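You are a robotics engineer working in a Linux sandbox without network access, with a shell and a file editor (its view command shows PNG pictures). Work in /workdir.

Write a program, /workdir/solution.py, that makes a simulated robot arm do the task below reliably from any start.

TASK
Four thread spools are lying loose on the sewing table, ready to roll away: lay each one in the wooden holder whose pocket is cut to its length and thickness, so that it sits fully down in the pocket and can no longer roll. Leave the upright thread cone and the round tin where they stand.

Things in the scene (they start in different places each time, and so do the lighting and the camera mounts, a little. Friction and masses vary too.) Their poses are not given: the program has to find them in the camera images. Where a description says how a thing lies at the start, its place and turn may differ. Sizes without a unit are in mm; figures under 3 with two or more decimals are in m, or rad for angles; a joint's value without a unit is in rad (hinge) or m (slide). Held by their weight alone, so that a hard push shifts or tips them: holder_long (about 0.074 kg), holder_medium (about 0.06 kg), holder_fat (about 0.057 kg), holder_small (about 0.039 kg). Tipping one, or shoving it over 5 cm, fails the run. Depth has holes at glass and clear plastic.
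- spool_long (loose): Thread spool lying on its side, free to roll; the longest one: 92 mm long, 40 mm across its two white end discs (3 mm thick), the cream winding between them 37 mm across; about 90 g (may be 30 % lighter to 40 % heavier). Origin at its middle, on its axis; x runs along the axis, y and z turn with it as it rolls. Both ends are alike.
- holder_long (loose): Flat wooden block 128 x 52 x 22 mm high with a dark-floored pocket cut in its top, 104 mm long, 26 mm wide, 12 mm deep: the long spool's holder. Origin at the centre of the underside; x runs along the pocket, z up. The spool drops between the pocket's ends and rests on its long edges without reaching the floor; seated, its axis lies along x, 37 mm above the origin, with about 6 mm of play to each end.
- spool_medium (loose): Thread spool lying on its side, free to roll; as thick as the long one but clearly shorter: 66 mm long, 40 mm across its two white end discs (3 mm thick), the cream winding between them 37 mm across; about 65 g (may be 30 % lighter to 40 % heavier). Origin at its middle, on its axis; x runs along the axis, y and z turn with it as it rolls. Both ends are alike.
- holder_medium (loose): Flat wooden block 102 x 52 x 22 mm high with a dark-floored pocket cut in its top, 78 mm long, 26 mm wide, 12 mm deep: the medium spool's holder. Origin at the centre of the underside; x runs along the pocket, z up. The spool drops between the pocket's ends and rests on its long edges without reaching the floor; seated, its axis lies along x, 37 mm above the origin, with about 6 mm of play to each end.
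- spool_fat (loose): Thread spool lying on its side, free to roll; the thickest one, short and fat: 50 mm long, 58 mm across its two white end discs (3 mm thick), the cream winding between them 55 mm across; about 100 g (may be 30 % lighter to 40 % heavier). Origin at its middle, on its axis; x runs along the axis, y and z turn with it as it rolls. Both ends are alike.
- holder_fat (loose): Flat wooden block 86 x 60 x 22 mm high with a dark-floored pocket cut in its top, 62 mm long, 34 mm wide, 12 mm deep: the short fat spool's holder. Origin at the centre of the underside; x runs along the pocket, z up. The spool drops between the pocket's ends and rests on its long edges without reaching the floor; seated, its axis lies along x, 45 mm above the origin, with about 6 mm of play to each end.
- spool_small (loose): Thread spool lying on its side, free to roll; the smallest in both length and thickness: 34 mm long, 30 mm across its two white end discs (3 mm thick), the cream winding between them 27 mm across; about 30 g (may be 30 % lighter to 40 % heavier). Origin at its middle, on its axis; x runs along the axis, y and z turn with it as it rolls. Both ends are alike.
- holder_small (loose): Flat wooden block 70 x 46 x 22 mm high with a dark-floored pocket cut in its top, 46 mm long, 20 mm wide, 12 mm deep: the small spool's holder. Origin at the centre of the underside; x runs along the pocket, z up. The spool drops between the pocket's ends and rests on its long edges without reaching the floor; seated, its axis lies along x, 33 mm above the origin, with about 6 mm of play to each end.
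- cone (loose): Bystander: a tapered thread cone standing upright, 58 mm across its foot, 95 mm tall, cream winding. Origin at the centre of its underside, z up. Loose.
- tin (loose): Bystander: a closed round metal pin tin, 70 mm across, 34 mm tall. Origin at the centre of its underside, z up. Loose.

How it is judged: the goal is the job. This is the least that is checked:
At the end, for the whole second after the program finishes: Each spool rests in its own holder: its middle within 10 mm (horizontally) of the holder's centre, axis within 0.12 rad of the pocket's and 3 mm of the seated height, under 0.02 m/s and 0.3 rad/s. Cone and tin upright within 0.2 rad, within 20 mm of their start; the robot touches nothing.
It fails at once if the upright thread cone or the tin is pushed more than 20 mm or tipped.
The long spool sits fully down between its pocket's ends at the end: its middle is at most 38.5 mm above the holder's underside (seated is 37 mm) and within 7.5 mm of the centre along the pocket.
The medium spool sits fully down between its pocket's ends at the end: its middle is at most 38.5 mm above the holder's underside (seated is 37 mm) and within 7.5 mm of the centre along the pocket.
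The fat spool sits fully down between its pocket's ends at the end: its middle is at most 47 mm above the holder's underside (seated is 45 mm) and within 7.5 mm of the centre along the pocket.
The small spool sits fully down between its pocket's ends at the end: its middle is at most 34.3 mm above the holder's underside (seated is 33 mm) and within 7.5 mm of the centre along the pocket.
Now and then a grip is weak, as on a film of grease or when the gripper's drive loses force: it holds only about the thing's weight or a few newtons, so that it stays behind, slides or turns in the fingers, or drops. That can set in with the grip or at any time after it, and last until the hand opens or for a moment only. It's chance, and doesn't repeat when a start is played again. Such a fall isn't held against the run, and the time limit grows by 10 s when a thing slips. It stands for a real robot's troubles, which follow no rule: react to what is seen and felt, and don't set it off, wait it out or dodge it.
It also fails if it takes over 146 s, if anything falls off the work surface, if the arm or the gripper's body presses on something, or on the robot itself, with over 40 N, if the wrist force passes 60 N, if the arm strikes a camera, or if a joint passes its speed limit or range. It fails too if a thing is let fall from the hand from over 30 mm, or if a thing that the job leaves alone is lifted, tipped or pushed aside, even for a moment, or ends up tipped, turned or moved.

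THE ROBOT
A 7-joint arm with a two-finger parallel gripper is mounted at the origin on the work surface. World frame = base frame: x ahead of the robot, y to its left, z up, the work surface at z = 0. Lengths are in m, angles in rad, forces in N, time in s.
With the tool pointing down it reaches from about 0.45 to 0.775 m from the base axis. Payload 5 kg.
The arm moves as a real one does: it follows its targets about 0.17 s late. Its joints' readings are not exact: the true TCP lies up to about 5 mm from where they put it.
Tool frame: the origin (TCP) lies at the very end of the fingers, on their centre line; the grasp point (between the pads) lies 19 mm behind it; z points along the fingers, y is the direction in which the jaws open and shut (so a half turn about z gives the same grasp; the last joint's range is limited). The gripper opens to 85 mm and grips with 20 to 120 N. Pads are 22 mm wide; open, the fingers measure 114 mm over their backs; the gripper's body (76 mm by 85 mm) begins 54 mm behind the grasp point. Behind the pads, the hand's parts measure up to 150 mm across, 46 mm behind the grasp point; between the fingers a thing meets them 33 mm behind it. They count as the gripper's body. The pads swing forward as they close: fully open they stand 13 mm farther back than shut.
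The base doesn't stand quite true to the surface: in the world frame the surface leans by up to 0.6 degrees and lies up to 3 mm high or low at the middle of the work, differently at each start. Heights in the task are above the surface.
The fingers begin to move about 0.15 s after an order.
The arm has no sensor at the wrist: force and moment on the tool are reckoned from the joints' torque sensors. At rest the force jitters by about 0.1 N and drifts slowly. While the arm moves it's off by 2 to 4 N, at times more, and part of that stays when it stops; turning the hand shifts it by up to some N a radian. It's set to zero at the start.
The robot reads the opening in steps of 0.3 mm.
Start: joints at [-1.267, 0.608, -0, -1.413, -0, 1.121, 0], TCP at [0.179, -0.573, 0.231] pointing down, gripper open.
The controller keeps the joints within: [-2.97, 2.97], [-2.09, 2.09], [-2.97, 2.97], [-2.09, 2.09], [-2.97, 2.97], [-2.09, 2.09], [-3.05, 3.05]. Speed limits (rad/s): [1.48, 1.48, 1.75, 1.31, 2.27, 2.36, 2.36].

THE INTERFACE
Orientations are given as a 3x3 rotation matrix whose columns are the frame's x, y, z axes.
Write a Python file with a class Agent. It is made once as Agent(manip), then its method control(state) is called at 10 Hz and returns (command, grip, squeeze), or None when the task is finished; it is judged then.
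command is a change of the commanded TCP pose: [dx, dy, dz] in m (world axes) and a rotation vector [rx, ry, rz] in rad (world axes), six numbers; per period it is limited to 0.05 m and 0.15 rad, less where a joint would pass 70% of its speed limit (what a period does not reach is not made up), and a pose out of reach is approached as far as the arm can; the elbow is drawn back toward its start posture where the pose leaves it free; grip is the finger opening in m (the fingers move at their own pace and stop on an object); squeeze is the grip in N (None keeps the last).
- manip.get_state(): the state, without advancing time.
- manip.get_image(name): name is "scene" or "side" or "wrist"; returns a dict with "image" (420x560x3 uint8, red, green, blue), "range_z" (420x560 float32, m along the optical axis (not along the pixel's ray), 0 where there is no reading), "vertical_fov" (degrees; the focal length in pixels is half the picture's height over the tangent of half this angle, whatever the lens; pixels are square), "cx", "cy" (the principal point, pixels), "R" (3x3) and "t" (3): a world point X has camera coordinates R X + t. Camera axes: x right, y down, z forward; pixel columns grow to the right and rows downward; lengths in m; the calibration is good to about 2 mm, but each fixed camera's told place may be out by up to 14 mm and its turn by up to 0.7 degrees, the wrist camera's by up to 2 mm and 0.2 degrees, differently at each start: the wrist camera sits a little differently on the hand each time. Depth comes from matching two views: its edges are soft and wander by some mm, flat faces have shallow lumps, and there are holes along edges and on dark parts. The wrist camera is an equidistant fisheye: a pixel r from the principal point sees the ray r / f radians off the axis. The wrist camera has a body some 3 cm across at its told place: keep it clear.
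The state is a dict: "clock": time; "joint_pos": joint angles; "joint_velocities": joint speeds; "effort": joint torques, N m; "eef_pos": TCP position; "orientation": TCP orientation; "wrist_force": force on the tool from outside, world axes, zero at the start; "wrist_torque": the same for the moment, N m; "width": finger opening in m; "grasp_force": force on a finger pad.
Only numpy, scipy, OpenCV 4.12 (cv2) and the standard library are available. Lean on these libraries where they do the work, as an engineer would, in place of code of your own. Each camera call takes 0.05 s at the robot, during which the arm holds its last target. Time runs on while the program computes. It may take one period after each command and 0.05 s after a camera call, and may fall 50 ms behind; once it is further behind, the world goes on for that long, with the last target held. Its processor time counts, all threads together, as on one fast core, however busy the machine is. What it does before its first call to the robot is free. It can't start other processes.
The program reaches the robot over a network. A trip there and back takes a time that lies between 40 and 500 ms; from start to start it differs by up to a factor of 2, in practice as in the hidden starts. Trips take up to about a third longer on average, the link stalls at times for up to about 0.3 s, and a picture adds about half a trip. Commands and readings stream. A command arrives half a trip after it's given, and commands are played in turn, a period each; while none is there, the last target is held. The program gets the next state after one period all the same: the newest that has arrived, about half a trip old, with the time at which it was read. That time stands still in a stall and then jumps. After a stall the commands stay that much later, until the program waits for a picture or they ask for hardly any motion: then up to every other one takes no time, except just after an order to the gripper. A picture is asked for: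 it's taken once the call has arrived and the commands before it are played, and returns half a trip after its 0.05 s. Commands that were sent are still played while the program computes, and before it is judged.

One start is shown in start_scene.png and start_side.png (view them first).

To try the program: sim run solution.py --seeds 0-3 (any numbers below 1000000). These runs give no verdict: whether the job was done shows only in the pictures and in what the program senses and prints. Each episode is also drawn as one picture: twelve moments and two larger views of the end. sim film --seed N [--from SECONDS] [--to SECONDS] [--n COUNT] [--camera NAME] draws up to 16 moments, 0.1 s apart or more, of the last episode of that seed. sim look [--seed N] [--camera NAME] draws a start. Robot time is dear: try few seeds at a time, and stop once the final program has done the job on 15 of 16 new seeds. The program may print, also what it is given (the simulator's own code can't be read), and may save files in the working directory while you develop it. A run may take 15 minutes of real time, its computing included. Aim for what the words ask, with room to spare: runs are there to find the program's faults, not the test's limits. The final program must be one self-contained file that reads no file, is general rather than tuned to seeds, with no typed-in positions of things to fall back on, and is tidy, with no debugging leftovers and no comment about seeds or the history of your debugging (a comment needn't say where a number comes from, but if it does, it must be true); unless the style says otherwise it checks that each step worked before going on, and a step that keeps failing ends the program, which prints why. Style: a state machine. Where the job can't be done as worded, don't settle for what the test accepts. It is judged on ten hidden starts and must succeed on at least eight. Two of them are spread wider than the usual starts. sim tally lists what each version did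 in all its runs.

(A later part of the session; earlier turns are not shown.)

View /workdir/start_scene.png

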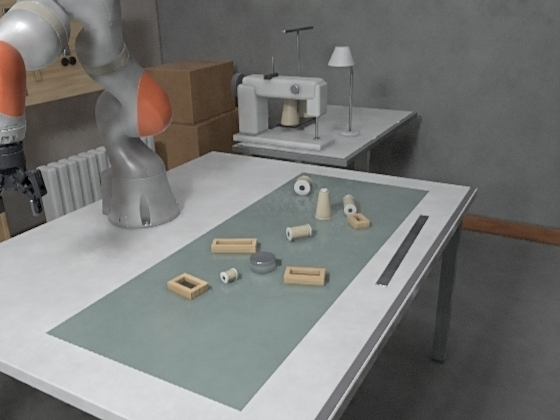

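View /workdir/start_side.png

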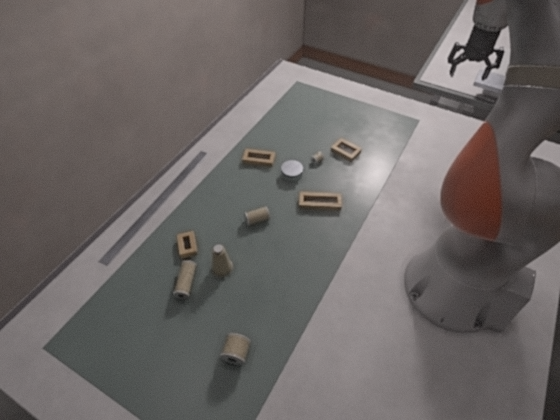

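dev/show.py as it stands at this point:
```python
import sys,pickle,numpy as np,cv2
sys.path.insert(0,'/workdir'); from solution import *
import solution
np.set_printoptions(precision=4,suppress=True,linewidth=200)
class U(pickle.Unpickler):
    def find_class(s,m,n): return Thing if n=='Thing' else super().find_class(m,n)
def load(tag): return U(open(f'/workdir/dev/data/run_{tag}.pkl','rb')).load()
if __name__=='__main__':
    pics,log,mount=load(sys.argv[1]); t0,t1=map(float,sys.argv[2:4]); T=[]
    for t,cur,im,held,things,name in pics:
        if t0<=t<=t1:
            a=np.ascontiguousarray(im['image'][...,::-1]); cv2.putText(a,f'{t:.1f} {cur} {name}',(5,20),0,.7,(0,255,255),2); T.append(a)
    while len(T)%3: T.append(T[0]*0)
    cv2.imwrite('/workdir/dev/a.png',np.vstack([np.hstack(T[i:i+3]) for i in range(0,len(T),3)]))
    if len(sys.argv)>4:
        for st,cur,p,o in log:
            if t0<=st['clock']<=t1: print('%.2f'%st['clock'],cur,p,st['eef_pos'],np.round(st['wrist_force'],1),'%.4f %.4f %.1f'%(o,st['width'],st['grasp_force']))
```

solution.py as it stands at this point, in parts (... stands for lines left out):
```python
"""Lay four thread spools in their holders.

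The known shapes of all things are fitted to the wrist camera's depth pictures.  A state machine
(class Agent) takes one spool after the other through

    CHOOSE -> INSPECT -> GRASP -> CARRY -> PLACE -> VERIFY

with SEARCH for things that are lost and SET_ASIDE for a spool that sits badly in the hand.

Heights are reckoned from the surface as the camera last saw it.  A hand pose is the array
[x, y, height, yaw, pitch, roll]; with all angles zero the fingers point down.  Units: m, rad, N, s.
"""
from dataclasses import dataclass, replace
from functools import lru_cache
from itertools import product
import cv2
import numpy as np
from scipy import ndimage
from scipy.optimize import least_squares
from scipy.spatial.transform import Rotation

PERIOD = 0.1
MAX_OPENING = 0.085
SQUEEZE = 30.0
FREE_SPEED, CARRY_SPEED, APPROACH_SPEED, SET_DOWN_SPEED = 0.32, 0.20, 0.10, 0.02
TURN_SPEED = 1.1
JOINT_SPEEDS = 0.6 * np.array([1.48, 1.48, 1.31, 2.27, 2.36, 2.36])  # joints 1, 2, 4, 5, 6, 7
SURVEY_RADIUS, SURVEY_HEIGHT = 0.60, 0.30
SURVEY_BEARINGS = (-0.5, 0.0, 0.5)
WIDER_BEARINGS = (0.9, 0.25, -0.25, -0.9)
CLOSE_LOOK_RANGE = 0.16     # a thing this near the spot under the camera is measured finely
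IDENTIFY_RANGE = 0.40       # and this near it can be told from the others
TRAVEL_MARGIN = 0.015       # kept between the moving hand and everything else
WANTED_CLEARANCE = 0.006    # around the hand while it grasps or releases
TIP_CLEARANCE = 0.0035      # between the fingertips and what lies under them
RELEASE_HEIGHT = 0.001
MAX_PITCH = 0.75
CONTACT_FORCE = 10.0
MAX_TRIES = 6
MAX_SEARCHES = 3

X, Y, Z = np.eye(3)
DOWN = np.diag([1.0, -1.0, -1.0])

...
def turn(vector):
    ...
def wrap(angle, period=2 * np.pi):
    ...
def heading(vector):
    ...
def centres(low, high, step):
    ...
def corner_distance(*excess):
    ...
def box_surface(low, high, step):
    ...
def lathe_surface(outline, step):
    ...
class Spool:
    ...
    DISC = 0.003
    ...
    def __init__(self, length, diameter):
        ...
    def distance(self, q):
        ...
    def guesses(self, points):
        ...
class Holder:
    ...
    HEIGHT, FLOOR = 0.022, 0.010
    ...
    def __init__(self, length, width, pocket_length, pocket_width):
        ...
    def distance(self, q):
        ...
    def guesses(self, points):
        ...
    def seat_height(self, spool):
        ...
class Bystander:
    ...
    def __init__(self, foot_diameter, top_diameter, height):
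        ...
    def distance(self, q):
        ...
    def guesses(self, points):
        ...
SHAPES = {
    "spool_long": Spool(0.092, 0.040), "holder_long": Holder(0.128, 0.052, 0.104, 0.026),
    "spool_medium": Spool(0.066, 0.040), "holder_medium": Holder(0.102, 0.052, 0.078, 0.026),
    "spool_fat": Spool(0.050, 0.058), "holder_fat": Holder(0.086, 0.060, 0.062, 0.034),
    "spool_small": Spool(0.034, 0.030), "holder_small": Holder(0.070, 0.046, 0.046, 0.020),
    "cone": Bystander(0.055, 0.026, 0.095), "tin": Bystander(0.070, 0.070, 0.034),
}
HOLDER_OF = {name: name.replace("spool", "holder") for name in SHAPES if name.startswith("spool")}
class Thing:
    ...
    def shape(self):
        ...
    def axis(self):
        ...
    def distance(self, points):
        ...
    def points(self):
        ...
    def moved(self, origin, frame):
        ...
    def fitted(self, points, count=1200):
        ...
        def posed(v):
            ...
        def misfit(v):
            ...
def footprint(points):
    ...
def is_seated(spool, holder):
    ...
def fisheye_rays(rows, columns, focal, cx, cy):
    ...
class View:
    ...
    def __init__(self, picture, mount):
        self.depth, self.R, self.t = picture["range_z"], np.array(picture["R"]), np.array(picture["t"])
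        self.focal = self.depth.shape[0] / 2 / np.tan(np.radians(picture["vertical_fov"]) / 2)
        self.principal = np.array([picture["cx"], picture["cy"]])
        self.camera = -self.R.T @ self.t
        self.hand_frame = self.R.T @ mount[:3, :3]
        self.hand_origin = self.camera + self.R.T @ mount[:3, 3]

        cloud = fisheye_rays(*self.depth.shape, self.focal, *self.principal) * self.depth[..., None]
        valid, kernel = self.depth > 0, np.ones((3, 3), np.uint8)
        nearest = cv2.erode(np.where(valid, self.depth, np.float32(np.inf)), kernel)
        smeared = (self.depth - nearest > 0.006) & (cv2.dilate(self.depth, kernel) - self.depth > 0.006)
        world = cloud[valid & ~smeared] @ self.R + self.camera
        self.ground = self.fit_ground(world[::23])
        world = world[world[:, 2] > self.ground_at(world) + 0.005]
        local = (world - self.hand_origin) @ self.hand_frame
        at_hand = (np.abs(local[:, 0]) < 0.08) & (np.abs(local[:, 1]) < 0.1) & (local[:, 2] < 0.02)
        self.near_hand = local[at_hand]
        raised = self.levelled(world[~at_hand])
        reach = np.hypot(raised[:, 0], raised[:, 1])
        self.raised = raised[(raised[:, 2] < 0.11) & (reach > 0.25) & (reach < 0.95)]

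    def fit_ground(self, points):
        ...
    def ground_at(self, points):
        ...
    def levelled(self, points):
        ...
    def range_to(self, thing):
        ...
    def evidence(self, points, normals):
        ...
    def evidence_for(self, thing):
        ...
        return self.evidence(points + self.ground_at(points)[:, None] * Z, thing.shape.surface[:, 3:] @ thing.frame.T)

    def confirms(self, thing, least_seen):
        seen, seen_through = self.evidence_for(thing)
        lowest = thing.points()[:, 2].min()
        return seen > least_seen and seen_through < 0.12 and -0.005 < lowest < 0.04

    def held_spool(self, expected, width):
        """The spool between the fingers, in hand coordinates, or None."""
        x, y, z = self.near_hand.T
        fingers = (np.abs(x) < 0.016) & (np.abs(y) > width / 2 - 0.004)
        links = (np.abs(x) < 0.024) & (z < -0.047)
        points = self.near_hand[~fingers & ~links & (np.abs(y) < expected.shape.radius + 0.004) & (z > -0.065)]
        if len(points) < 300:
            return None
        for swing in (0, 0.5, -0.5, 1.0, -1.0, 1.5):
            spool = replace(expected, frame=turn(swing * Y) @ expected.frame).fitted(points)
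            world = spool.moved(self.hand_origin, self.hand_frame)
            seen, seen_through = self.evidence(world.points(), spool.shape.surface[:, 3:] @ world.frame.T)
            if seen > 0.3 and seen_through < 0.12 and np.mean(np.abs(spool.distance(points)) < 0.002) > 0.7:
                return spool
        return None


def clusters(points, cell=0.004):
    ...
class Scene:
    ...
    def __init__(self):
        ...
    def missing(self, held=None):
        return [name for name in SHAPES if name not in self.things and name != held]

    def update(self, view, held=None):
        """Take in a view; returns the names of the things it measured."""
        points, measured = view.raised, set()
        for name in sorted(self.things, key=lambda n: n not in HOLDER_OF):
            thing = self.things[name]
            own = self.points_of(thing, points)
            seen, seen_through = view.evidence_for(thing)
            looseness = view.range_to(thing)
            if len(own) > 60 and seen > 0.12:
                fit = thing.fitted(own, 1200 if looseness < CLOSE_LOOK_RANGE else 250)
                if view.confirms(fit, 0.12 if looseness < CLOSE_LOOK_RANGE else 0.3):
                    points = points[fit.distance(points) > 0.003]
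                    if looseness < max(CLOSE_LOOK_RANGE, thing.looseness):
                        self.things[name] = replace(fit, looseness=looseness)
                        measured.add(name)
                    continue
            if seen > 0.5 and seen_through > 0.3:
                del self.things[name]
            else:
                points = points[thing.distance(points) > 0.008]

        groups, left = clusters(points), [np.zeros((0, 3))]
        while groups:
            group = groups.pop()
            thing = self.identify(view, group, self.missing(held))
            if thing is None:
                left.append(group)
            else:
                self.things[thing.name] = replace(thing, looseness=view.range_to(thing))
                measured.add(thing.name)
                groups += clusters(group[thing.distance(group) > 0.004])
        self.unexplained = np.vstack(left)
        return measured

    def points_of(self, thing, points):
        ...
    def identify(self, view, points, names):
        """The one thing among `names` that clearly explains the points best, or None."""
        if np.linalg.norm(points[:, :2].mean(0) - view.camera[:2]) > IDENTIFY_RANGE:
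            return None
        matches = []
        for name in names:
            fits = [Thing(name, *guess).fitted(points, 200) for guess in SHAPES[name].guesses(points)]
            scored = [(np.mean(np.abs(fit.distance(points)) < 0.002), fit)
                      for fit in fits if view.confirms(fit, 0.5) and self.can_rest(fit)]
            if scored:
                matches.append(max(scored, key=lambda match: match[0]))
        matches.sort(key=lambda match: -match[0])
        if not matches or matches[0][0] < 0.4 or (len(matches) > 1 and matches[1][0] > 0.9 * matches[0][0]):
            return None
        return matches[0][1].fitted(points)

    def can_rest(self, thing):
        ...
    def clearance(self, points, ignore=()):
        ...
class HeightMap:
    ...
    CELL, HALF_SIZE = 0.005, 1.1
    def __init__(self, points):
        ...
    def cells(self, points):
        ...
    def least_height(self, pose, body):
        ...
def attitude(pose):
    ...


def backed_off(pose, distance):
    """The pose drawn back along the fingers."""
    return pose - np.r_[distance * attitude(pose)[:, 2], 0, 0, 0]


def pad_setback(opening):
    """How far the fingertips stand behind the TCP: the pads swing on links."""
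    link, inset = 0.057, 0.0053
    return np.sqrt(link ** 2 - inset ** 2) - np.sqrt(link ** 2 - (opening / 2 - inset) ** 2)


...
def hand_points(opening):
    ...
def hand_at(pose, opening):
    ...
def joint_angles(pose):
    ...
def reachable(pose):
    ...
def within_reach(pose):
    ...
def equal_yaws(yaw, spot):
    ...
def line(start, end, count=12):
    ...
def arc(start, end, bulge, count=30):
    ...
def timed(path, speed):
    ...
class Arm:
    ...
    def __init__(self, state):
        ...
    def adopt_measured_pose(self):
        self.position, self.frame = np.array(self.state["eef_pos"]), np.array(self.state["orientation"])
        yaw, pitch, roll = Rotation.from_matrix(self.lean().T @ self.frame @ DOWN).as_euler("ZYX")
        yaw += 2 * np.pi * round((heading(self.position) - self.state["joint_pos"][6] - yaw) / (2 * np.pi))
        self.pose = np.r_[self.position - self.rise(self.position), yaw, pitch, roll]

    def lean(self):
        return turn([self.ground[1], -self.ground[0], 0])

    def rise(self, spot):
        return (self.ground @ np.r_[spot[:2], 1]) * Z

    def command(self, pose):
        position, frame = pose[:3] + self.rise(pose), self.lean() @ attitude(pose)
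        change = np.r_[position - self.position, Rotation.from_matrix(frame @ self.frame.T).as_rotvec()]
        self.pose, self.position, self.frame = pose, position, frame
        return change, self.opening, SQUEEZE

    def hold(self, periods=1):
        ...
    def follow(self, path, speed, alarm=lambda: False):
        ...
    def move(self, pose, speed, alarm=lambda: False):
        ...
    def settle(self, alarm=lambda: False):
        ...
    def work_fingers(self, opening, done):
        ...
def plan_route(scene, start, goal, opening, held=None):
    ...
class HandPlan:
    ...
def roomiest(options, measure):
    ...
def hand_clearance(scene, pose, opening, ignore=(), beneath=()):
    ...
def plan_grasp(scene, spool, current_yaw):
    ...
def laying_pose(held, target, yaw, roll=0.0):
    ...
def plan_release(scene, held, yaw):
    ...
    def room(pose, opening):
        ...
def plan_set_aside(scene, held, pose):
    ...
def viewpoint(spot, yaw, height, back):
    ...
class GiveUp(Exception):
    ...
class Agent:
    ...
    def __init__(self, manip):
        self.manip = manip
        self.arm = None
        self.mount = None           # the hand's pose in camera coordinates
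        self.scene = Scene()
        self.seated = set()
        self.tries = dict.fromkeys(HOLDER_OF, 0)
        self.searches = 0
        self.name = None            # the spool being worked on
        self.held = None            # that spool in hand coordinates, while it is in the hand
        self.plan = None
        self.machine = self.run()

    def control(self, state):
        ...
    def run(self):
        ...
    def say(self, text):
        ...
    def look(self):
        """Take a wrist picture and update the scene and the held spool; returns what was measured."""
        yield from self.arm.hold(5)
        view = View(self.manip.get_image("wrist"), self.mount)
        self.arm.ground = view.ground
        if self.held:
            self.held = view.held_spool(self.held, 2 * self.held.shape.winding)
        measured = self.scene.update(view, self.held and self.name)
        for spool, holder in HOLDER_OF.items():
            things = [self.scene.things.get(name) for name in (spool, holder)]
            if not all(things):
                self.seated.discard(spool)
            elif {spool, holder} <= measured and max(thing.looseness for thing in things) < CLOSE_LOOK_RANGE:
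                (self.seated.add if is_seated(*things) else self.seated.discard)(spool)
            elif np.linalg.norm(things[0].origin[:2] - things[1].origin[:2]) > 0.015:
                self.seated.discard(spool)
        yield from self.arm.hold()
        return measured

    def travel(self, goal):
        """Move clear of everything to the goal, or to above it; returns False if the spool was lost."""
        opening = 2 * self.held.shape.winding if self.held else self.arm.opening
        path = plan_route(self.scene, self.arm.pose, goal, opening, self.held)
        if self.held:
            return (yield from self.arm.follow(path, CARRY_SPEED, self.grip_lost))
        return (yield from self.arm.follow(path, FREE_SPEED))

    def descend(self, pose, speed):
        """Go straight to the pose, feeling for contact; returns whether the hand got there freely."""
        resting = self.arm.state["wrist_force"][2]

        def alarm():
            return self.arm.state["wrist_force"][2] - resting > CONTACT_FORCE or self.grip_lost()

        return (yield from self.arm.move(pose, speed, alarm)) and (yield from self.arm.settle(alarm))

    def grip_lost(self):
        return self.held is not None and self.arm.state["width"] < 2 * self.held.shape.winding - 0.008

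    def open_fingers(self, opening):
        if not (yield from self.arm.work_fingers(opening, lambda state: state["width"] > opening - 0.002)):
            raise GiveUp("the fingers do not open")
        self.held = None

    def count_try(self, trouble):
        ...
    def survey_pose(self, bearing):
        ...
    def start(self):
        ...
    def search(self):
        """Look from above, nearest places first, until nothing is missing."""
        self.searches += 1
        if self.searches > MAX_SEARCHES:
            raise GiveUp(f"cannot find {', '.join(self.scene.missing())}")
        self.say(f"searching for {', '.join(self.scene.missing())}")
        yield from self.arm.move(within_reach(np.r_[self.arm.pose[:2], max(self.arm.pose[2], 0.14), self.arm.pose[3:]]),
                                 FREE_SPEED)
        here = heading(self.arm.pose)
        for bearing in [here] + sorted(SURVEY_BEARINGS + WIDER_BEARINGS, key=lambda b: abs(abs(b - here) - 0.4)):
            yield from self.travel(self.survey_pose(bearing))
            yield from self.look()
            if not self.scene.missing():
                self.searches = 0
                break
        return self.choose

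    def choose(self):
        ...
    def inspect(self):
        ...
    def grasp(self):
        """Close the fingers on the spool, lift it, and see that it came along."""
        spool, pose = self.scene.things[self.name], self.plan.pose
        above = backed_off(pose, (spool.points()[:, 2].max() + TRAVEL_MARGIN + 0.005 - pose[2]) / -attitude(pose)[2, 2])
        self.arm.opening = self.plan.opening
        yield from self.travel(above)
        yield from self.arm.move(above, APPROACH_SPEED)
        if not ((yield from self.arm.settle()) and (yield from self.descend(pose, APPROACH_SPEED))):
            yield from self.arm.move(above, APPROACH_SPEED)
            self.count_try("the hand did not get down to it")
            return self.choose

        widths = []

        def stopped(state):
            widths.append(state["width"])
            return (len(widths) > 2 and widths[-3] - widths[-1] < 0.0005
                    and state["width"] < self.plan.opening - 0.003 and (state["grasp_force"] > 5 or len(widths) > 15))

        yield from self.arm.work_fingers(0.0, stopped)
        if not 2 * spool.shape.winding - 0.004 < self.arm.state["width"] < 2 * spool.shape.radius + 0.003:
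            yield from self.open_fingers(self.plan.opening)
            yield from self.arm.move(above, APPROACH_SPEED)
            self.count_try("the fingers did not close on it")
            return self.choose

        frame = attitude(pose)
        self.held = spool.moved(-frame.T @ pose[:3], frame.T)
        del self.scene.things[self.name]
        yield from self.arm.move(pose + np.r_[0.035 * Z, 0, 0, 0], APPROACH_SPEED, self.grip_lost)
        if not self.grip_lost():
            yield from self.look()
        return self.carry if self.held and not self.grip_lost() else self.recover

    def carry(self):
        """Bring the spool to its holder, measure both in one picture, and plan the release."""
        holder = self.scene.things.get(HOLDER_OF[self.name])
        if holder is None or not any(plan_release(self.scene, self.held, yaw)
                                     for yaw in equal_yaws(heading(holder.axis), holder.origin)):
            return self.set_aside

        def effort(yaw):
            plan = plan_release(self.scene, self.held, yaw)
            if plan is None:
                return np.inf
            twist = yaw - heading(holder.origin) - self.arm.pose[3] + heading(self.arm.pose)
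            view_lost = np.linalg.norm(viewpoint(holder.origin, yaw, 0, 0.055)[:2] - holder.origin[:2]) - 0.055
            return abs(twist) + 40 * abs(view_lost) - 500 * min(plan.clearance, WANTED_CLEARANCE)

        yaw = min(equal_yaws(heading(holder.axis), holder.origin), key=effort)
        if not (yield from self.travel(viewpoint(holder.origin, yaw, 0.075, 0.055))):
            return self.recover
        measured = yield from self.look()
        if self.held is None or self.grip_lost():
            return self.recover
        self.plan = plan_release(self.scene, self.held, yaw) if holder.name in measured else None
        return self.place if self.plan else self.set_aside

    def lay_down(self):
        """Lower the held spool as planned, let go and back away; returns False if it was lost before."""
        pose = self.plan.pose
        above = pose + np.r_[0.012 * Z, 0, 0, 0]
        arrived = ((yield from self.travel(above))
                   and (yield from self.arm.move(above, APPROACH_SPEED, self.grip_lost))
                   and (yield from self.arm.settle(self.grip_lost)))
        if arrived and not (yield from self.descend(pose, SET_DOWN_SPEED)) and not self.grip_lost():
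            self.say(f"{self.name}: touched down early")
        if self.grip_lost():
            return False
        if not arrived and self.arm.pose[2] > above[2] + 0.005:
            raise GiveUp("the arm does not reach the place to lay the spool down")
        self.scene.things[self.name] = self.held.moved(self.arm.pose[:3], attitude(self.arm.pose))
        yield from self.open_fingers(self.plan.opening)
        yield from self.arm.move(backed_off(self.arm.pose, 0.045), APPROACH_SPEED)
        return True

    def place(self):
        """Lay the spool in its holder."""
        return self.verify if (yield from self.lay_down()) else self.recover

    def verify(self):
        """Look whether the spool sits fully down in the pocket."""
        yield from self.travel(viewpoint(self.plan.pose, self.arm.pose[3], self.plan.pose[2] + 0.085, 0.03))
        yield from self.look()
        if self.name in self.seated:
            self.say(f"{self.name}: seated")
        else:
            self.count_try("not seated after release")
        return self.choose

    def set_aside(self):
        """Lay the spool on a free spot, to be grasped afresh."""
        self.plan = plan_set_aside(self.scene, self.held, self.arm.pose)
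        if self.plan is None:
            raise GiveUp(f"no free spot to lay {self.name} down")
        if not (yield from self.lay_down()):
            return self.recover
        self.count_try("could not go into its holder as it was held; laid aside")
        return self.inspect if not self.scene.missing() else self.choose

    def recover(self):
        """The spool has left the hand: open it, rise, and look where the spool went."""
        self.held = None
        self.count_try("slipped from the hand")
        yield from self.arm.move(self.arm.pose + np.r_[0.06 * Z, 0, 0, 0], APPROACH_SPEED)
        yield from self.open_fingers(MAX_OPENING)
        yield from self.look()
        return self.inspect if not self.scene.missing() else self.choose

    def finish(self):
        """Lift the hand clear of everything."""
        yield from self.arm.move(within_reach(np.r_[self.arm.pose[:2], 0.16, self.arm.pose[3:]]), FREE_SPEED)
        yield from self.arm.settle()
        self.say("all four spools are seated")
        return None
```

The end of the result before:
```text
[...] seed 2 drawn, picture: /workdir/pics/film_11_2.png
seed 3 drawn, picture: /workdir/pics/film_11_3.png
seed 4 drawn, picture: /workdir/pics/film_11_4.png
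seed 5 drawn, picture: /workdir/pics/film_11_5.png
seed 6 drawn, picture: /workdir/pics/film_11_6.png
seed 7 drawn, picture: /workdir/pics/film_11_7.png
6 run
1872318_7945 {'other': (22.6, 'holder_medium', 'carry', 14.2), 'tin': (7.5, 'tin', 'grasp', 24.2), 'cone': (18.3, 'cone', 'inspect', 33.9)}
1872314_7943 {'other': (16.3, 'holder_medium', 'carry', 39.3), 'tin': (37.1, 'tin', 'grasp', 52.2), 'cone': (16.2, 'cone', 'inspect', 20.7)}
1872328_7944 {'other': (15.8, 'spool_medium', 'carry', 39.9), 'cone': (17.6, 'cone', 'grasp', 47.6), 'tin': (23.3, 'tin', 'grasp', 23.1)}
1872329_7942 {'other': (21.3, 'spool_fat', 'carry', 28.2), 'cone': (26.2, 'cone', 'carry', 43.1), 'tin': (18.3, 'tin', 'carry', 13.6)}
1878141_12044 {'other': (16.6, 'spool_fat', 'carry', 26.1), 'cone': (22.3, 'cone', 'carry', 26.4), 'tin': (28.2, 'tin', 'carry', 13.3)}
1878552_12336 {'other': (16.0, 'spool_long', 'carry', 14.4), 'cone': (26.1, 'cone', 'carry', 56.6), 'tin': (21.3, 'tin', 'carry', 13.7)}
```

```bash
cd /workdir; python3 dev/show.py 1872329_7942 10.8 15.9 x | awk '{print $1,$2,$(NF-3),$(NF-1),$NF}' | paste - - - ;  python3 dev/show.py 1878552_12336 41 46 x | awk '{print $1,$2,$(NF-3),$(NF-1),$NF}' | paste - - -; python3 dev/show.py 1872328_7944 47 57 x | cut -c1-130 | sed -n 15,80p
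```

View /workdir/dev/a.png

```text
10.86 grasp 1.8] 0.0599 0.0	10.96 grasp 1.9] 0.0493 0.0	11.06 grasp ] 0.0361 31.0
11.16 grasp ] 0.0361 30.8	11.26 grasp 5.1] 0.0361 30.8	11.36 grasp ] 0.0361 30.8
11.46 grasp 0.2] 0.0361 30.4	11.56 grasp -1.7] 0.0361 30.4	11.66 grasp ] 0.0361 30.4
11.76 grasp -2.6] 0.0361 30.4	11.86 grasp -2.2] 0.0361 30.4	11.96 grasp -1.9] 0.0361 30.4
12.06 grasp ] 0.0361 30.4	12.16 grasp -2.4] 0.0361 30.4	12.26 grasp -2.4] 0.0361 30.4
12.36 grasp -2.6] 0.0361 30.4	12.61 carry -2.6] 0.0361 30.4	12.71 carry -2.6] 0.0361 30.4
12.81 carry -1.3] 0.0361 30.4	12.91 carry -1.3] 0.0361 30.4	13.01 carry -0.5] 0.0361 30.4
13.11 carry -1.9] 0.0361 30.4	13.21 carry -1.1] 0.0361 30.4	13.31 carry -1.8] 0.0361 30.4
13.41 carry -0.7] 0.0361 30.4	13.51 carry -1.2] 0.0361 30.4	13.61 carry 0.2] 0.0361 30.4
13.71 carry -1.2] 0.0361 30.4	13.81 carry -1.2] 0.0361 30.4	13.91 carry -0.1] 0.0361 30.4
14.01 carry 0.2] 0.0361 30.4	14.11 carry -0.6] 0.0361 30.4	14.21 carry -0.3] 0.0361 30.4
14.31 carry -1.8] 0.0361 30.4	14.41 carry -0.4] 0.0361 30.4	14.51 carry -0.7] 0.0361 30.4
14.61 carry -1.2] 0.0361 30.4	14.71 carry -0.6] 0.0361 30.4	14.81 carry 0.3] 0.0361 30.4
14.91 carry -0.3] 0.0361 30.4	15.01 carry -0.5] 0.0361 30.4	15.11 carry -1.3] 0.0361 30.4
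15.21 carry -0.8] 0.0361 30.4	15.31 carry -0.7] 0.0364 15.4	15.41 carry -2.4] 0.0357 33.2
15.51 carry -1.4] 0.0357 34.6	15.76 place -1.4] 0.0357 34.6	15.86 place -1.2] 0.0357 34.6
41.06 carry -2.1] 0.0361 27.3	41.16 carry -1.3] 0.0361 27.3	41.26 carry -0.4] 0.0361 27.3
41.36 carry -1.2] 0.0361 27.3	41.46 carry -1.3] 0.0361 27.3	41.56 carry -1.4] 0.0361 27.3
41.66 carry -1.7] 0.0361 27.3	41.76 carry -1.9] 0.0361 27.3	41.86 carry -1.4] 0.0361 27.3
41.96 carry -1.5] 0.0361 27.3	42.06 carry -1.9] 0.0361 27.3	42.16 carry -1.5] 0.0361 27.3
42.26 carry -1.5] 0.0361 27.3	42.36 carry -1.6] 0.0361 27.3	42.61 place -1.8] 0.0361 27.3
42.71 place -1.6] 0.0361 27.3	42.81 place -0.4] 0.0361 27.3	42.91 place -0.7] 0.0361 27.3
43.01 place 0.5] 0.0361 27.3	43.11 place 0.5] 0.0361 27.3	43.21 place -0.8] 0.0361 27.3
43.31 place -0.9] 0.0361 27.3	43.36 place -0.5] 0.0361 27.3	43.36 place -0.5] 0.0361 27.3
43.61 place -1.4] 0.0361 27.3	43.71 place -1.1] 0.0361 27.3	43.81 place -0.9] 0.0361 27.3
43.91 place -0.7] 0.0361 27.3	44.01 place -0.7] 0.0361 27.3	44.11 place -0.6] 0.0361 27.3
44.21 place -0.5] 0.0361 27.3	44.31 place -0.4] 0.0361 27.3	44.41 place 0.2] 0.0361 27.3
44.51 place -0.2] 0.0361 27.3	44.61 place -0.2] 0.0361 27.3	44.71 place -0.6] 0.0361 27.3
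44.81 place -0.1] 0.0361 27.3	44.91 place -0.4] 0.0361 27.3	45.01 place -0.6] 0.0361 27.3
45.11 place -0.4] 0.0361 27.3	45.21 place -0.9] 0.0361 27.3	45.31 place -0.6] 0.0361 27.3
45.41 place -0.6] 0.0361 27.3	45.51 place 0.4] 0.0374 0.0	45.61 place 0.6] 0.0518 0.0
45.71 place 0.5] 0.0541 0.0	45.81 place 0.5] 0.0541 0.0	45.91 place 0.4] 0.0541 0.0
48.65 grasp [ 0.5062 -0.2827  0.059 ] [ 0.5062 -0.2827  0.0715] [ 4.  -1.   1.8] 0.0600 0.0599 0.0
48.75 grasp [ 0.5062 -0.2827  0.059 ] [ 0.5062 -0.2827  0.0651] [ 3.7 -0.1  0.9] 0.0600 0.0599 0.0
48.85 grasp [ 0.5062 -0.2827  0.059 ] [ 0.5062 -0.2827  0.0613] [ 4.  -0.9  1.1] 0.0600 0.0599 0.0
48.95 grasp [ 0.5062 -0.2827  0.0561] [ 0.5062 -0.2827  0.0598] [ 4.  -0.8  1.8] 0.0600 0.0599 0.0
49.05 grasp [ 0.5062 -0.2827  0.0502] [ 0.5062 -0.2827  0.0592] [ 3.7 -0.8  1.7] 0.0600 0.0599 0.0
49.15 grasp [ 0.5063 -0.2827  0.0413] [ 0.5063 -0.2827  0.0585] [ 3.7 -0.7  2.2] 0.0600 0.0599 0.0
49.25 grasp [ 0.5063 -0.2827  0.0325] [ 0.5063 -0.2828  0.0559] [ 3.4 -0.4  2.6] 0.0600 0.0599 0.0
49.35 grasp [ 0.5063 -0.2827  0.0237] [ 0.5063 -0.2828  0.0508] [ 4.2 -1.   3. ] 0.0600 0.0599 0.0
49.45 grasp [ 0.5063 -0.2828  0.0149] [ 0.5063 -0.2828  0.0435] [ 4.3 -1.5  3.7] 0.0600 0.0599 0.0
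49.55 grasp [ 0.5063 -0.2828  0.009 ] [ 0.5063 -0.2828  0.0351] [ 4.9 -0.8  2.3] 0.0600 0.0599 0.0
49.65 grasp [ 0.5063 -0.2828  0.006 ] [ 0.5063 -0.2828  0.0265] [ 4.4 -1.4  2.1] 0.0600 0.0599 0.0
49.75 grasp [ 0.5063 -0.2828  0.006 ] [ 0.5063 -0.2828  0.0183] [ 3.6 -0.9  2.3] 0.0600 0.0599 0.0
49.85 grasp [ 0.5063 -0.2828  0.006 ] [ 0.5063 -0.2827  0.012 ] [ 3.3 -1.2  1.6] 0.0600 0.0599 0.0
49.95 grasp [ 0.5063 -0.2828  0.006 ] [ 0.5062 -0.2827  0.0083] [ 3.6 -1.3  1.4] 0.0600 0.0599 0.0
50.05 grasp [ 0.5063 -0.2828  0.006 ] [ 0.5062 -0.2827  0.0068] [ 3.4 -1.4  1.7] 0.0000 0.0599 0.0
50.15 grasp [ 0.5063 -0.2828  0.006 ] [ 0.5063 -0.2828  0.0063] [ 3.6 -1.6  1.9] 0.0000 0.0599 0.0
50.25 grasp [ 0.5063 -0.2828  0.006 ] [ 0.5063 -0.2828  0.0061] [ 3.3 -1.6  1.9] 0.0000 0.0599 0.0
50.35 grasp [ 0.5063 -0.2828  0.006 ] [ 0.5063 -0.2828  0.0061] [ 3.3 -1.5  1.7] 0.0000 0.0506 0.0
50.45 grasp [ 0.5063 -0.2828  0.006 ] [ 0.5063 -0.2828  0.0061] [ 2.7 -0.1  9.1] 0.0000 0.0361 32.9
50.55 grasp [ 0.5063 -0.2828  0.006 ] [ 0.5063 -0.2828  0.0061] [ 3.1 -1.   4.5] 0.0000 0.0361 30.9
50.65 grasp [ 0.5063 -0.2828  0.009 ] [ 0.5063 -0.2828  0.0061] [ 3.1 -1.   4.3] 0.0000 0.0361 30.9
50.75 grasp [ 0.5063 -0.2828  0.0148] [ 0.5063 -0.2828  0.0061] [ 3.5 -1.5  1.4] 0.0000 0.0367 4.0
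50.85 grasp [ 0.5063 -0.2828  0.0235] [ 0.5062 -0.2827  0.0066] [ 3.8 -1.6 -0. ] 0.0000 0.0367 3.2
50.95 grasp [ 0.5063 -0.2828  0.0323] [ 0.5062 -0.2827  0.0091] [ 4.  -1.2 -2.2] 0.0000 0.0367 3.1
51.05 grasp [ 0.5063 -0.2828  0.0381] [ 0.5062 -0.2827  0.0142] [ 4.6 -1.7 -3.2] 0.0000 0.0367 2.8
51.15 grasp [ 0.5063 -0.2828  0.041 ] [ 0.5063 -0.2827  0.0215] [ 4.7 -1.  -1.8] 0.0000 0.0364 1.4
51.25 grasp [ 0.5063 -0.2828  0.041 ] [ 0.5064 -0.2828  0.0292] [ 5.2 -0.6  0.6] 0.0000 0.0312 3.1
51.35 grasp [ 0.5063 -0.2828  0.041 ] [ 0.5065 -0.2829  0.0354] [ 3.7 -0.6  4.7] 0.0000 0.0206 3.5
51.45 grasp [ 0.5063 -0.2828  0.041 ] [ 0.5065 -0.2829  0.039 ] [ 3.7 -0.7 -1. ] 0.0000 0.0048 0.0
51.55 grasp [ 0.5063 -0.2828  0.041 ] [ 0.5063 -0.2828  0.0403] [ 3.5 -0.9 -1.1] 0.0000 0.0000 0.0
51.65 grasp [ 0.5063 -0.2828  0.041 ] [ 0.5063 -0.2828  0.0408] [ 3.9 -0.9 -1.4] 0.0000 0.0000 0.0
51.75 grasp [ 0.5063 -0.2828  0.041 ] [ 0.5063 -0.2828  0.041 ] [ 3.9 -1.  -1.4] 0.0000 0.0000 0.0
52.14 recover [ 0.5063 -0.2828  0.0441] [ 0.5063 -0.2828  0.041 ] [ 3.8 -1.  -1.3] 0.0000 0.0000 0.0
52.24 recover [ 0.5063 -0.2828  0.0498] [ 0.5063 -0.2828  0.041 ] [ 3.9 -1.1 -1.4] 0.0000 0.0000 0.0
52.34 recover [ 0.5063 -0.2828  0.0584] [ 0.5063 -0.2827  0.0416] [ 3.7 -1.3 -1.8] 0.0000 0.0000 0.0
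52.44 recover [ 0.5063 -0.2828  0.067 ] [ 0.5062 -0.2827  0.0442] [ 4.1 -1.  -2.1] 0.0000 0.0000 0.0
52.54 recover [ 0.5063 -0.2828  0.0755] [ 0.5062 -0.2827  0.0492] [ 3.7 -1.6 -2.5] 0.0000 0.0000 0.0
52.64 recover [ 0.5063 -0.2828  0.0841] [ 0.5063 -0.2828  0.0563] [ 3.9 -1.7 -2. ] 0.0000 0.0000 0.0
52.74 recover [ 0.5063 -0.2828  0.0927] [ 0.5063 -0.2828  0.0644] [ 3.9 -1.7 -0.8] 0.0000 0.0000 0.0
52.84 recover [ 0.5063 -0.2828  0.0984] [ 0.5063 -0.2828  0.0729] [ 3.4 -0.6 -0.3] 0.0000 0.0000 0.0
52.94 recover [ 0.5063 -0.2828  0.1013] [ 0.5064 -0.2828  0.0814] [ 3.3 -0.5 -2.1] 0.0000 0.0000 0.0
53.04 recover [ 0.5063 -0.2828  0.1013] [ 0.5064 -0.2828  0.0894] [ 2.8 -1.8 -1.3] 0.0850 0.0000 0.0
53.14 recover [ 0.5063 -0.2828  0.1013] [ 0.5064 -0.2828  0.0955] [ 3.8 -1.7 -1.8] 0.0850 0.0000 0.0
53.24 recover [ 0.5063 -0.2828  0.1013] [ 0.5064 -0.2828  0.0991] [ 3.3 -0.9 -1.6] 0.0850 0.0000 0.0
53.34 recover [ 0.5063 -0.2828  0.1013] [ 0.5063 -0.2828  0.1005] [ 3.6 -1.1 -1.3] 0.0850 0.0097 0.0
53.44 recover [ 0.5063 -0.2828  0.1013] [ 0.5063 -0.2828  0.101 ] [ 3.9 -1.4 -0.9] 0.0850 0.0245 0.0
53.54 recover [ 0.5063 -0.2828  0.1013] [ 0.5063 -0.2828  0.1012] [ 3.9 -1.3 -0.9] 0.0850 0.0396 0.0
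53.64 recover [ 0.5063 -0.2828  0.1013] [ 0.5063 -0.2828  0.1012] [ 4.1 -1.3 -1. ] 0.0850 0.0544 0.0
53.74 recover [ 0.5063 -0.2828  0.1013] [ 0.5063 -0.2828  0.1012] [ 3.9 -1.1 -0.9] 0.0850 0.0689 0.0
53.84 recover [ 0.5063 -0.2828  0.1013] [ 0.5063 -0.2828  0.1013] [ 3.9 -1.2 -0.9] 0.0850 0.0821 0.0
53.94 recover [ 0.5063 -0.2828  0.1013] [ 0.5063 -0.2828  0.1013] [ 3.8 -1.1 -0.9] 0.0850 0.0850 0.0
54.04 recover [ 0.5063 -0.2828  0.1013] [ 0.5063 -0.2828  0.1013] [ 3.9 -1.2 -1. ] 0.0850 0.0850 0.0
54.14 recover [ 0.5063 -0.2828  0.1013] [ 0.5063 -0.2828  0.1013] [ 3.9 -1.2 -1. ] 0.0850 0.0850 0.0
54.24 recover [ 0.5063 -0.2828  0.1013] [ 0.5063 -0.2828  0.1013] [ 3.8 -1.1 -0.9] 0.0850 0.0850 0.0
54.34 recover [ 0.5063 -0.2828  0.1013] [ 0.5063 -0.2828  0.1013] [ 3.9 -1.2 -1. ] 0.0850 0.0850 0.0
54.44 recover [ 0.5063 -0.2828  0.1013] [ 0.5063 -0.2828  0.1013] [ 3.9 -1.2 -1. ] 0.0850 0.0850 0.0
54.76 inspect [ 0.5011 -0.2792  0.101 ] [ 0.5063 -0.2828  0.1013] [ 3.8 -1.1 -0.9] 0.0600 0.0850 0.0
54.86 inspect [ 0.4901 -0.2717  0.1092] [ 0.5063 -0.2828  0.1013] [ 3.8 -1.1 -0.9] 0.0600 0.0850 0.0
54.96 inspect [ 0.4787 -0.2641  0.1175] [ 0.5052 -0.282   0.1012] [ 5.  -1.7  0. ] 0.0600 0.0850 0.0
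55.06 inspect [ 0.4732 -0.2604  0.1176] [ 0.5006 -0.2789  0.1027] [ 5.7 -1.8 -1.9] 0.0600 0.0760 0.0
55.16 inspect [ 0.4732 -0.2604  0.1176] [ 0.4922 -0.2732  0.1081] [ 5.1 -1.1 -1. ] 0.0600 0.0621 0.0
55.26 inspect [ 0.4732 -0.2604  0.1176] [ 0.4832 -0.2671  0.1138] [ 4.9 -1.6  0.3] 0.0600 0.0599 0.0
55.36 inspect [ 0.4732 -0.2604  0.1176] [ 0.4771 -0.263   0.1163] [ 3.5 -1.7 -0.9] 0.0600 0.0599 0.0
55.46 inspect [ 0.4732 -0.2604  0.1176] [ 0.4746 -0.2613  0.1172] [ 4.1 -1.9 -1.2] 0.0600 0.0599 0.0
55.56 inspect [ 0.4732 -0.2604  0.1176] [ 0.4737 -0.2607  0.1175] [ 4.5 -2.  -1. ] 0.0600 0.0599 0.0
55.66 inspect [ 0.4732 -0.2604  0.1176] [ 0.4733 -0.2605  0.1175] [ 4.5 -2.2 -1. ] 0.0600 0.0599 0.0
```

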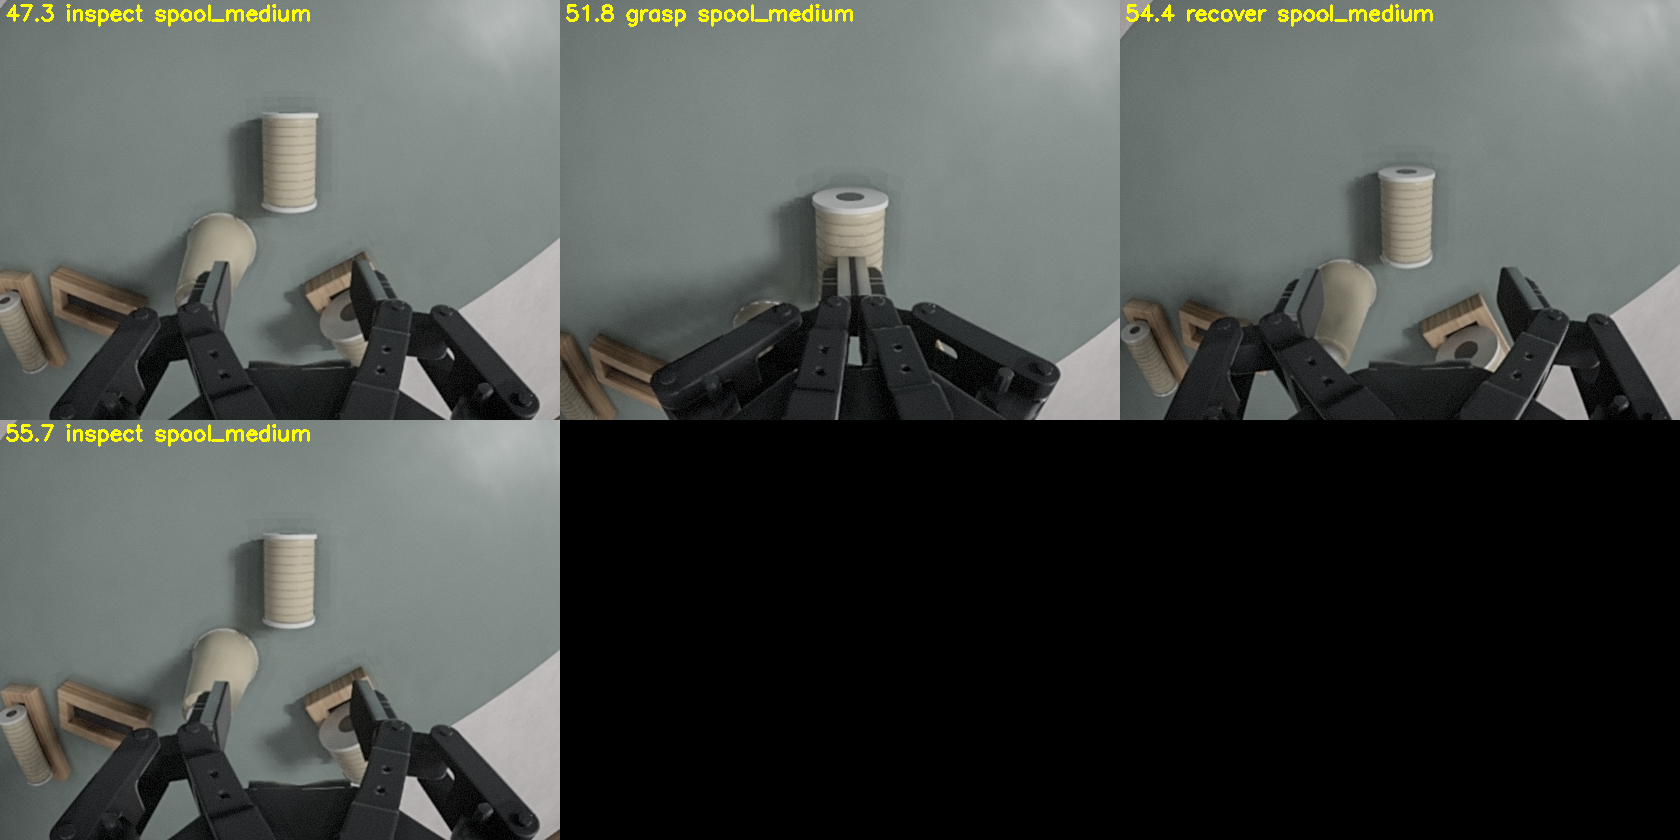

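```bash
cd /workdir; python3 - <<'E'
s=open('solution.py').read()
def R(a,b):
    global s
    assert s.count(a)==1,a
    s=s.replace(a,b)
R("SQUEEZE = 30.0","SQUEEZE = 20.0")
R("0.32, 0.20, 0.10, 0.02","0.32, 0.20, 0.10, 0.015")
R("CONTACT_FORCE = 10.0","CONTACT_FORCE = 7.0")
R("CHOOSE -> INSPECT -> GRASP -> CARRY -> PLACE -> VERIFY\n\nwith SEARCH for things that are lost and SET_ASIDE for a spool that sits badly in the hand.",
  "CHOOSE -> INSPECT -> GRASP -> CHECK_GRIP -> CARRY -> PLACE -> VERIFY\n\nwith SET_ASIDE for a spool that is badly held, RECOVER for one that fell, and SEARCH for what is lost.")
R('''"""Take in a view; returns the names of the things it measured."""
        points, measured = view.raised, set()
''','''"""Take in a view, leaving out the held spool; returns the names of the things it measured."""
        points, measured = view.raised, set()
        if held:
            points = points[held.moved(view.levelled(view.hand_origin), view.hand_frame).distance(points) > 0.010]
''')
R('''            if seen > 0.5 and seen_through > 0.3:
''','''            gone = seen > 0.5 and seen_through > (0.12 if looseness < CLOSE_LOOK_RANGE else 0.3)
            if gone and not isinstance(thing.shape, Bystander):
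''')
R("if name not in self.things and name != held]","if name not in self.things and not (held and name == held.name)]")
R("view.confirms(fit, 0.5) and","view.confirms(fit, 0.5 if len(names) > 2 else 0.25) and")
R('''        self.plan = None
''','''        self.held_seen = False      # whether the last picture showed it there
        self.plan = None
''')
R('''            self.held = view.held_spool(self.held, 2 * self.held.shape.winding)
        measured = self.scene.update(view, self.held and self.name)
''','''            seen = view.held_spool(self.held)
            self.held, self.held_seen = seen or self.held, seen is not None
        measured = self.scene.update(view, None if self.grip_lost() else self.held)
''')
R("def held_spool(self, expected, width):","def held_spool(self, expected):")
R("np.abs(y) > width / 2 - 0.004","np.abs(y) > expected.shape.winding - 0.004")
a=s.index("    def travel(self"); b=s.index("    def descend")
s=s[:a]+'''    def travel(self, goal, alarm=lambda: False):
        """Move clear of everything to the goal, or to above it; returns False if the alarm went."""
        opening = 2 * self.held.shape.winding if self.held else self.arm.opening
        path = plan_route(self.scene, self.arm.pose, goal, opening, self.held)
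        return (yield from self.arm.follow(path, CARRY_SPEED if self.held else FREE_SPEED, alarm))

'''+s[b:]
R('''    def open_fingers''','''    def grip_weak(self):
        return self.grip_lost() or self.arm.state["grasp_force"] < 0.4 * SQUEEZE

    def open_fingers''')
R('''state["grasp_force"] > 5 or len(widths) > 15''','''state["grasp_force"] > 1 or len(widths) > 15''')
R('''"""Close the fingers on the spool, lift it, and see that it came along."""''','''"""Close the fingers on the spool and lift it."""''')
R('''        yield from self.arm.move(pose + np.r_[0.035 * Z, 0, 0, 0], APPROACH_SPEED, self.grip_lost)
        if not self.grip_lost():
            yield from self.look()
        return self.carry if self.held and not self.grip_lost() else self.recover
''','''        yield from self.arm.move(raised(pose, 0.03), APPROACH_SPEED, self.grip_weak)
        return self.check_grip

    def check_grip(self):
        """See and feel whether the spool is held well enough to be carried."""
        yield from self.look()
        if self.grip_lost():
            return self.recover
        depth = -pad_setback(2 * self.held.shape.winding) - self.held.origin[2]
        return self.carry if self.held_seen and depth > 0.002 and not self.grip_weak() else self.set_aside
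''')
R('''def pad_setback''','''def raised(pose, height):
    return pose + np.r_[height * Z, 0, 0, 0]


def pad_setback''')
R('''        raised = self.levelled(world[~at_hand])
        reach = np.hypot(raised[:, 0], raised[:, 1])
        self.raised = raised[(raised[:, 2] < 0.11) & (reach > 0.25) & (reach < 0.95)]''','''        rest = self.levelled(world[~at_hand])
        reach = np.hypot(rest[:, 0], rest[:, 1])
        self.on_table = rest[(rest[:, 2] < 0.11) & (reach > 0.25) & (reach < 0.95)]''')
R("view.raised","view.on_table")
a=s.index("    def carry(self"); b=s.index("    def verify")
s=s[:a]+'''    def carry(self):
        """Bring the spool to its holder, measure both in one picture, and plan the release."""
        holder = self.scene.things.get(HOLDER_OF[self.name])
        options = []
        for yaw in equal_yaws(heading(holder.axis), holder.origin) if holder else ():
            plan = plan_release(self.scene, self.held, yaw)
            if plan:
                goal = viewpoint(holder.origin, yaw, 0.075, 0.055)
                twist = yaw - heading(goal) - self.arm.pose[3] + heading(self.arm.pose)
                view_lost = np.linalg.norm(goal[:2] - holder.origin[:2]) - 0.055
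                options.append((abs(twist) + 40 * abs(view_lost) - 500 * min(plan.clearance, WANTED_CLEARANCE), goal))
        if not options:
            return self.set_aside
        goal = min(options, key=lambda option: option[0])[1]
        if not (yield from self.travel(goal, self.grip_weak)):
            return self.check_grip
        measured = yield from self.look()
        if self.grip_lost():
            return self.recover
        self.plan = plan_release(self.scene, self.held, goal[3]) if self.held_seen and holder.name in measured else None
        return self.place if self.plan else self.set_aside

    def place(self):
        """Lay the spool in its holder, after a last look at how it sits in the hand."""
        if (yield from self.travel(raised(self.plan.pose, 0.02), self.grip_lost)):
            yield from self.look()
        if self.grip_lost():
            return self.recover
        known = self.held_seen and HOLDER_OF[self.name] in self.scene.things
        self.plan = plan_release(self.scene, self.held, self.arm.pose[3]) if known else None
        if self.plan is None:
            return self.set_aside
        return self.verify if (yield from self.lay_down()) else self.recover

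'''+s[b:]
R('''    def grip_lost(self):''','''    def lay_down(self):
        """From above the planned pose: lower the spool, let go, back away; returns False if it fell."""
        pose = self.plan.pose
        above = raised(pose, 0.01 if self.held_seen else 0.01 + self.held.shape.length / 2)
        yield from self.arm.move(above, APPROACH_SPEED, self.grip_lost)
        if not (yield from self.arm.settle(self.grip_lost)) and not self.grip_lost():
            yield from self.arm.move(above, SET_DOWN_SPEED, self.grip_lost)
            if not (yield from self.arm.settle(self.grip_lost)) and not self.grip_lost():
                raise GiveUp(f"the arm does not reach the place for {self.name}")
        if not (yield from self.descend(pose, SET_DOWN_SPEED)):
            if self.grip_lost():
                return False
            self.say(f"{self.name}: touched down early")
        self.scene.things[self.name] = self.held.moved(self.arm.pose[:3], attitude(self.arm.pose))
        yield from self.open_fingers(self.plan.opening)
        yield from self.arm.move(backed_off(self.arm.pose, 0.045), APPROACH_SPEED)
        return True

    def grip_lost(self):''')
a=s.index("    def set_aside(self"); b=s.index("    def finish")
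s=s[:a]+'''    def set_aside(self):
        """Lay the spool on a free spot, to be grasped afresh."""
        self.plan = plan_set_aside(self.scene, self.held, self.arm.pose)
        if self.plan is None:
            raise GiveUp(f"no free spot to lay {self.name} down")
        yield from self.travel(raised(self.plan.pose, 0.015), self.grip_lost)
        if not (yield from self.lay_down()):
            return self.recover
        self.count_try("badly held, or no room at its holder; laid aside")
        return self.choose if self.scene.missing() else self.inspect

    def recover(self):
        """The spool has left the hand: open the fingers, rise, and look where it went."""
        yield from self.open_fingers(round(2 * self.held.shape.radius + 0.008, 4))
        self.count_try("slipped from the hand")
        yield from self.arm.move(within_reach(np.r_[self.arm.pose[:2], 0.16, self.arm.pose[3], 0, 0])
                                 if self.arm.pose[2] > 0.1 else raised(self.arm.pose, 0.1), FREE_SPEED)
        yield from self.look()
        return self.choose if self.scene.missing() else self.inspect

'''+s[b:]
R('''        yield from self.arm.move(within_reach(np.r_[self.arm.pose[:2], 0.16, self.arm.pose[3], 0, 0])
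                                 if self.arm.pose[2] > 0.1 else raised(self.arm.pose, 0.1), FREE_SPEED)
''','''        yield from self.rise()
''')
R('''        yield from self.arm.move(within_reach(np.r_[self.arm.pose[:2], max(self.arm.pose[2], 0.14), self.arm.pose[3:]]),
                                 FREE_SPEED)
''','''        yield from self.rise()
''')
R('''        yield from self.arm.move(within_reach(np.r_[self.arm.pose[:2], 0.16, self.arm.pose[3:]]), FREE_SPEED)
''','''        yield from self.rise()
''')
R('''    def descend''','''    def rise(self):
        """Go straight up until the hand is well above everything."""
        yield from self.arm.move(raised(self.arm.pose, max(0, CLEAR_HEIGHT - self.arm.pose[2])), FREE_SPEED)

    def descend''')
R("SURVEY_BEARINGS = (","CLEAR_HEIGHT = 0.16\nSURVEY_BEARINGS = (")
s=s.replace("self.rise(self.position)","self.ground_under(self.position)").replace("def rise(self, spot)","def ground_under(self, spot)").replace("self.rise(pose)","self.ground_under(pose)")
open('solution.py','w').write(s)
E
cat > dev/mc.py <<'E'
from show import *
import glob,time,collections
if len(sys.argv)<2:
  for f in glob.glob('/workdir/dev/data/run_*'):
    pics,_,_=load(f.split('run_')[1][:-4]); th=pics[3][4]; g=[]
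    for a in th:
        for b in th:
            if a<b: g.append((round(th[a].distance(th[b].points()).min()*1000),round(np.linalg.norm(th[a].origin[:2]-th[b].origin[:2])*1000),a,b))
    O=np.array([t.origin for t in th.values()]); r=np.hypot(O[:,0],O[:,1]); a=np.arctan2(O[:,1],O[:,0])
    print(sorted(g)[:2],[x for x in sorted(g) if 'cone' in x][:1],r.min().round(2),r.max().round(2),a.min().round(2),a.max().round(2))
rng=np.random.default_rng(0)
def put(n,xy,yaw): return Thing(n,np.r_[xy,SHAPES[n].radius-.001 if n in HOLDER_OF else -.001],turn(yaw*Z))
for gap in (.0,.02):
 for other in ('cone','tin','holder_medium','spool_fat'):
  res=collections.Counter(); tm=0
  for n in HOLDER_OF:
   if n==other: continue
   for k in range(12):
    sc=Scene(); r=rng.uniform(.47,.75); sp=put(n,[r,0],rng.uniform(0,np.pi)); sc.things={n:sp}
    for h in HOLDER_OF.values(): sc.things[h]=put(h,[0,.6],0)
    ph=rng.uniform(0,7); y=rng.uniform(0,7); d=.15
    while (o:=put(other,[r+d*np.cos(ph),d*np.sin(ph)],y)).distance(sp.points()).min()>gap+.001: d-=.001
    sc.things[other]=o; t=time.process_time(); p=plan_grasp(sc,sp,0); tm=max(tm,time.process_time()-t)
    res['none' if p is None else 'tight' if p.clearance<.003 else 'ok']+=1
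    if p is None: res[n]+=1
    if gap and other!='holder_medium':
        h=put(HOLDER_OF[n],[r,0],rng.uniform(0,7)); d=.17
        while (o:=put(other,[r+d*np.cos(ph),d*np.sin(ph)],y)).distance(h.points()).min()>gap+.001: d-=.001
        sc.things={n:sp,h.name:put(h.name,[0,.6],0)}; p=plan_grasp(sc,sp,0); f=attitude(p.pose); held=sp.moved(-f.T@p.pose[:3],f.T)
        sc.things={h.name:h,other:o}; c=max([p.clearance for y in equal_yaws(heading(h.axis),h.origin) if (p:=plan_release(sc,held,y))],default=-1)
        res['rel_none' if c<0 else 'rel_tight' if c<.003 else 'rel_ok']+=1
  print(gap,other,dict(res),round(tm,2))
E
OPENBLAS_NUM_THREADS=1 python3 dev/mc.py
```

```text
[(71, 116, 'cone', 'spool_small'), (77, 149, 'holder_medium', 'holder_small')] [(71, 116, 'cone', 'spool_small')] 0.44 0.71 -0.71 0.4
[(31, 96, 'holder_fat', 'tin'), (35, 120, 'holder_medium', 'spool_fat')] [(57, 115, 'cone', 'spool_medium')] 0.53 0.69 -0.64 0.61
[(27, 105, 'holder_long', 'tin'), (52, 133, 'spool_long', 'tin')] [(69, 123, 'cone', 'spool_fat')] 0.47 0.7 -0.59 0.58
[(31, 84, 'cone', 'spool_fat'), (47, 138, 'holder_medium', 'spool_long')] [(31, 84, 'cone', 'spool_fat')] 0.48 0.71 -0.73 0.49
[(31, 93, 'cone', 'spool_medium'), (35, 92, 'spool_small', 'tin')] [(31, 93, 'cone', 'spool_medium')] 0.45 0.7 -0.63 0.61
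[(28, 83, 'spool_medium', 'tin'), (37, 98, 'cone', 'spool_fat')] [(37, 98, 'cone', 'spool_fat')] 0.47 0.69 -0.72 0.48
[(30, 124, 'holder_long', 'tin'), (39, 115, 'holder_small', 'tin')] [(51, 123, 'cone', 'holder_fat')] 0.43 0.69 -0.81 0.47
[(30, 109, 'holder_long', 'spool_long'), (35, 112, 'holder_small', 'tin')] [(40, 135, 'cone', 'holder_long')] 0.47 0.68 -0.78 0.46
0.0 cone {'ok': 35, 'tight': 5, 'none': 8, 'spool_fat': 3, 'spool_small': 5} 0.61
0.0 tin {'ok': 34, 'tight': 4, 'none': 10, 'spool_long': 3, 'spool_medium': 2, 'spool_small': 5} 0.75
0.0 holder_medium {'ok': 40, 'tight': 1, 'none': 7, 'spool_small': 7} 0.67
0.0 spool_fat {'none': 11, 'spool_long': 2, 'tight': 4, 'ok': 21, 'spool_medium': 2, 'spool_small': 7} 0.74
0.02 cone {'ok': 48, 'rel_ok': 48} 0.13
0.02 tin {'ok': 46, 'rel_ok': 48, 'tight': 2} 0.06
0.02 holder_medium {'ok': 48} 0.05
0.02 spool_fat {'ok': 36, 'rel_ok': 36} 0.06
```

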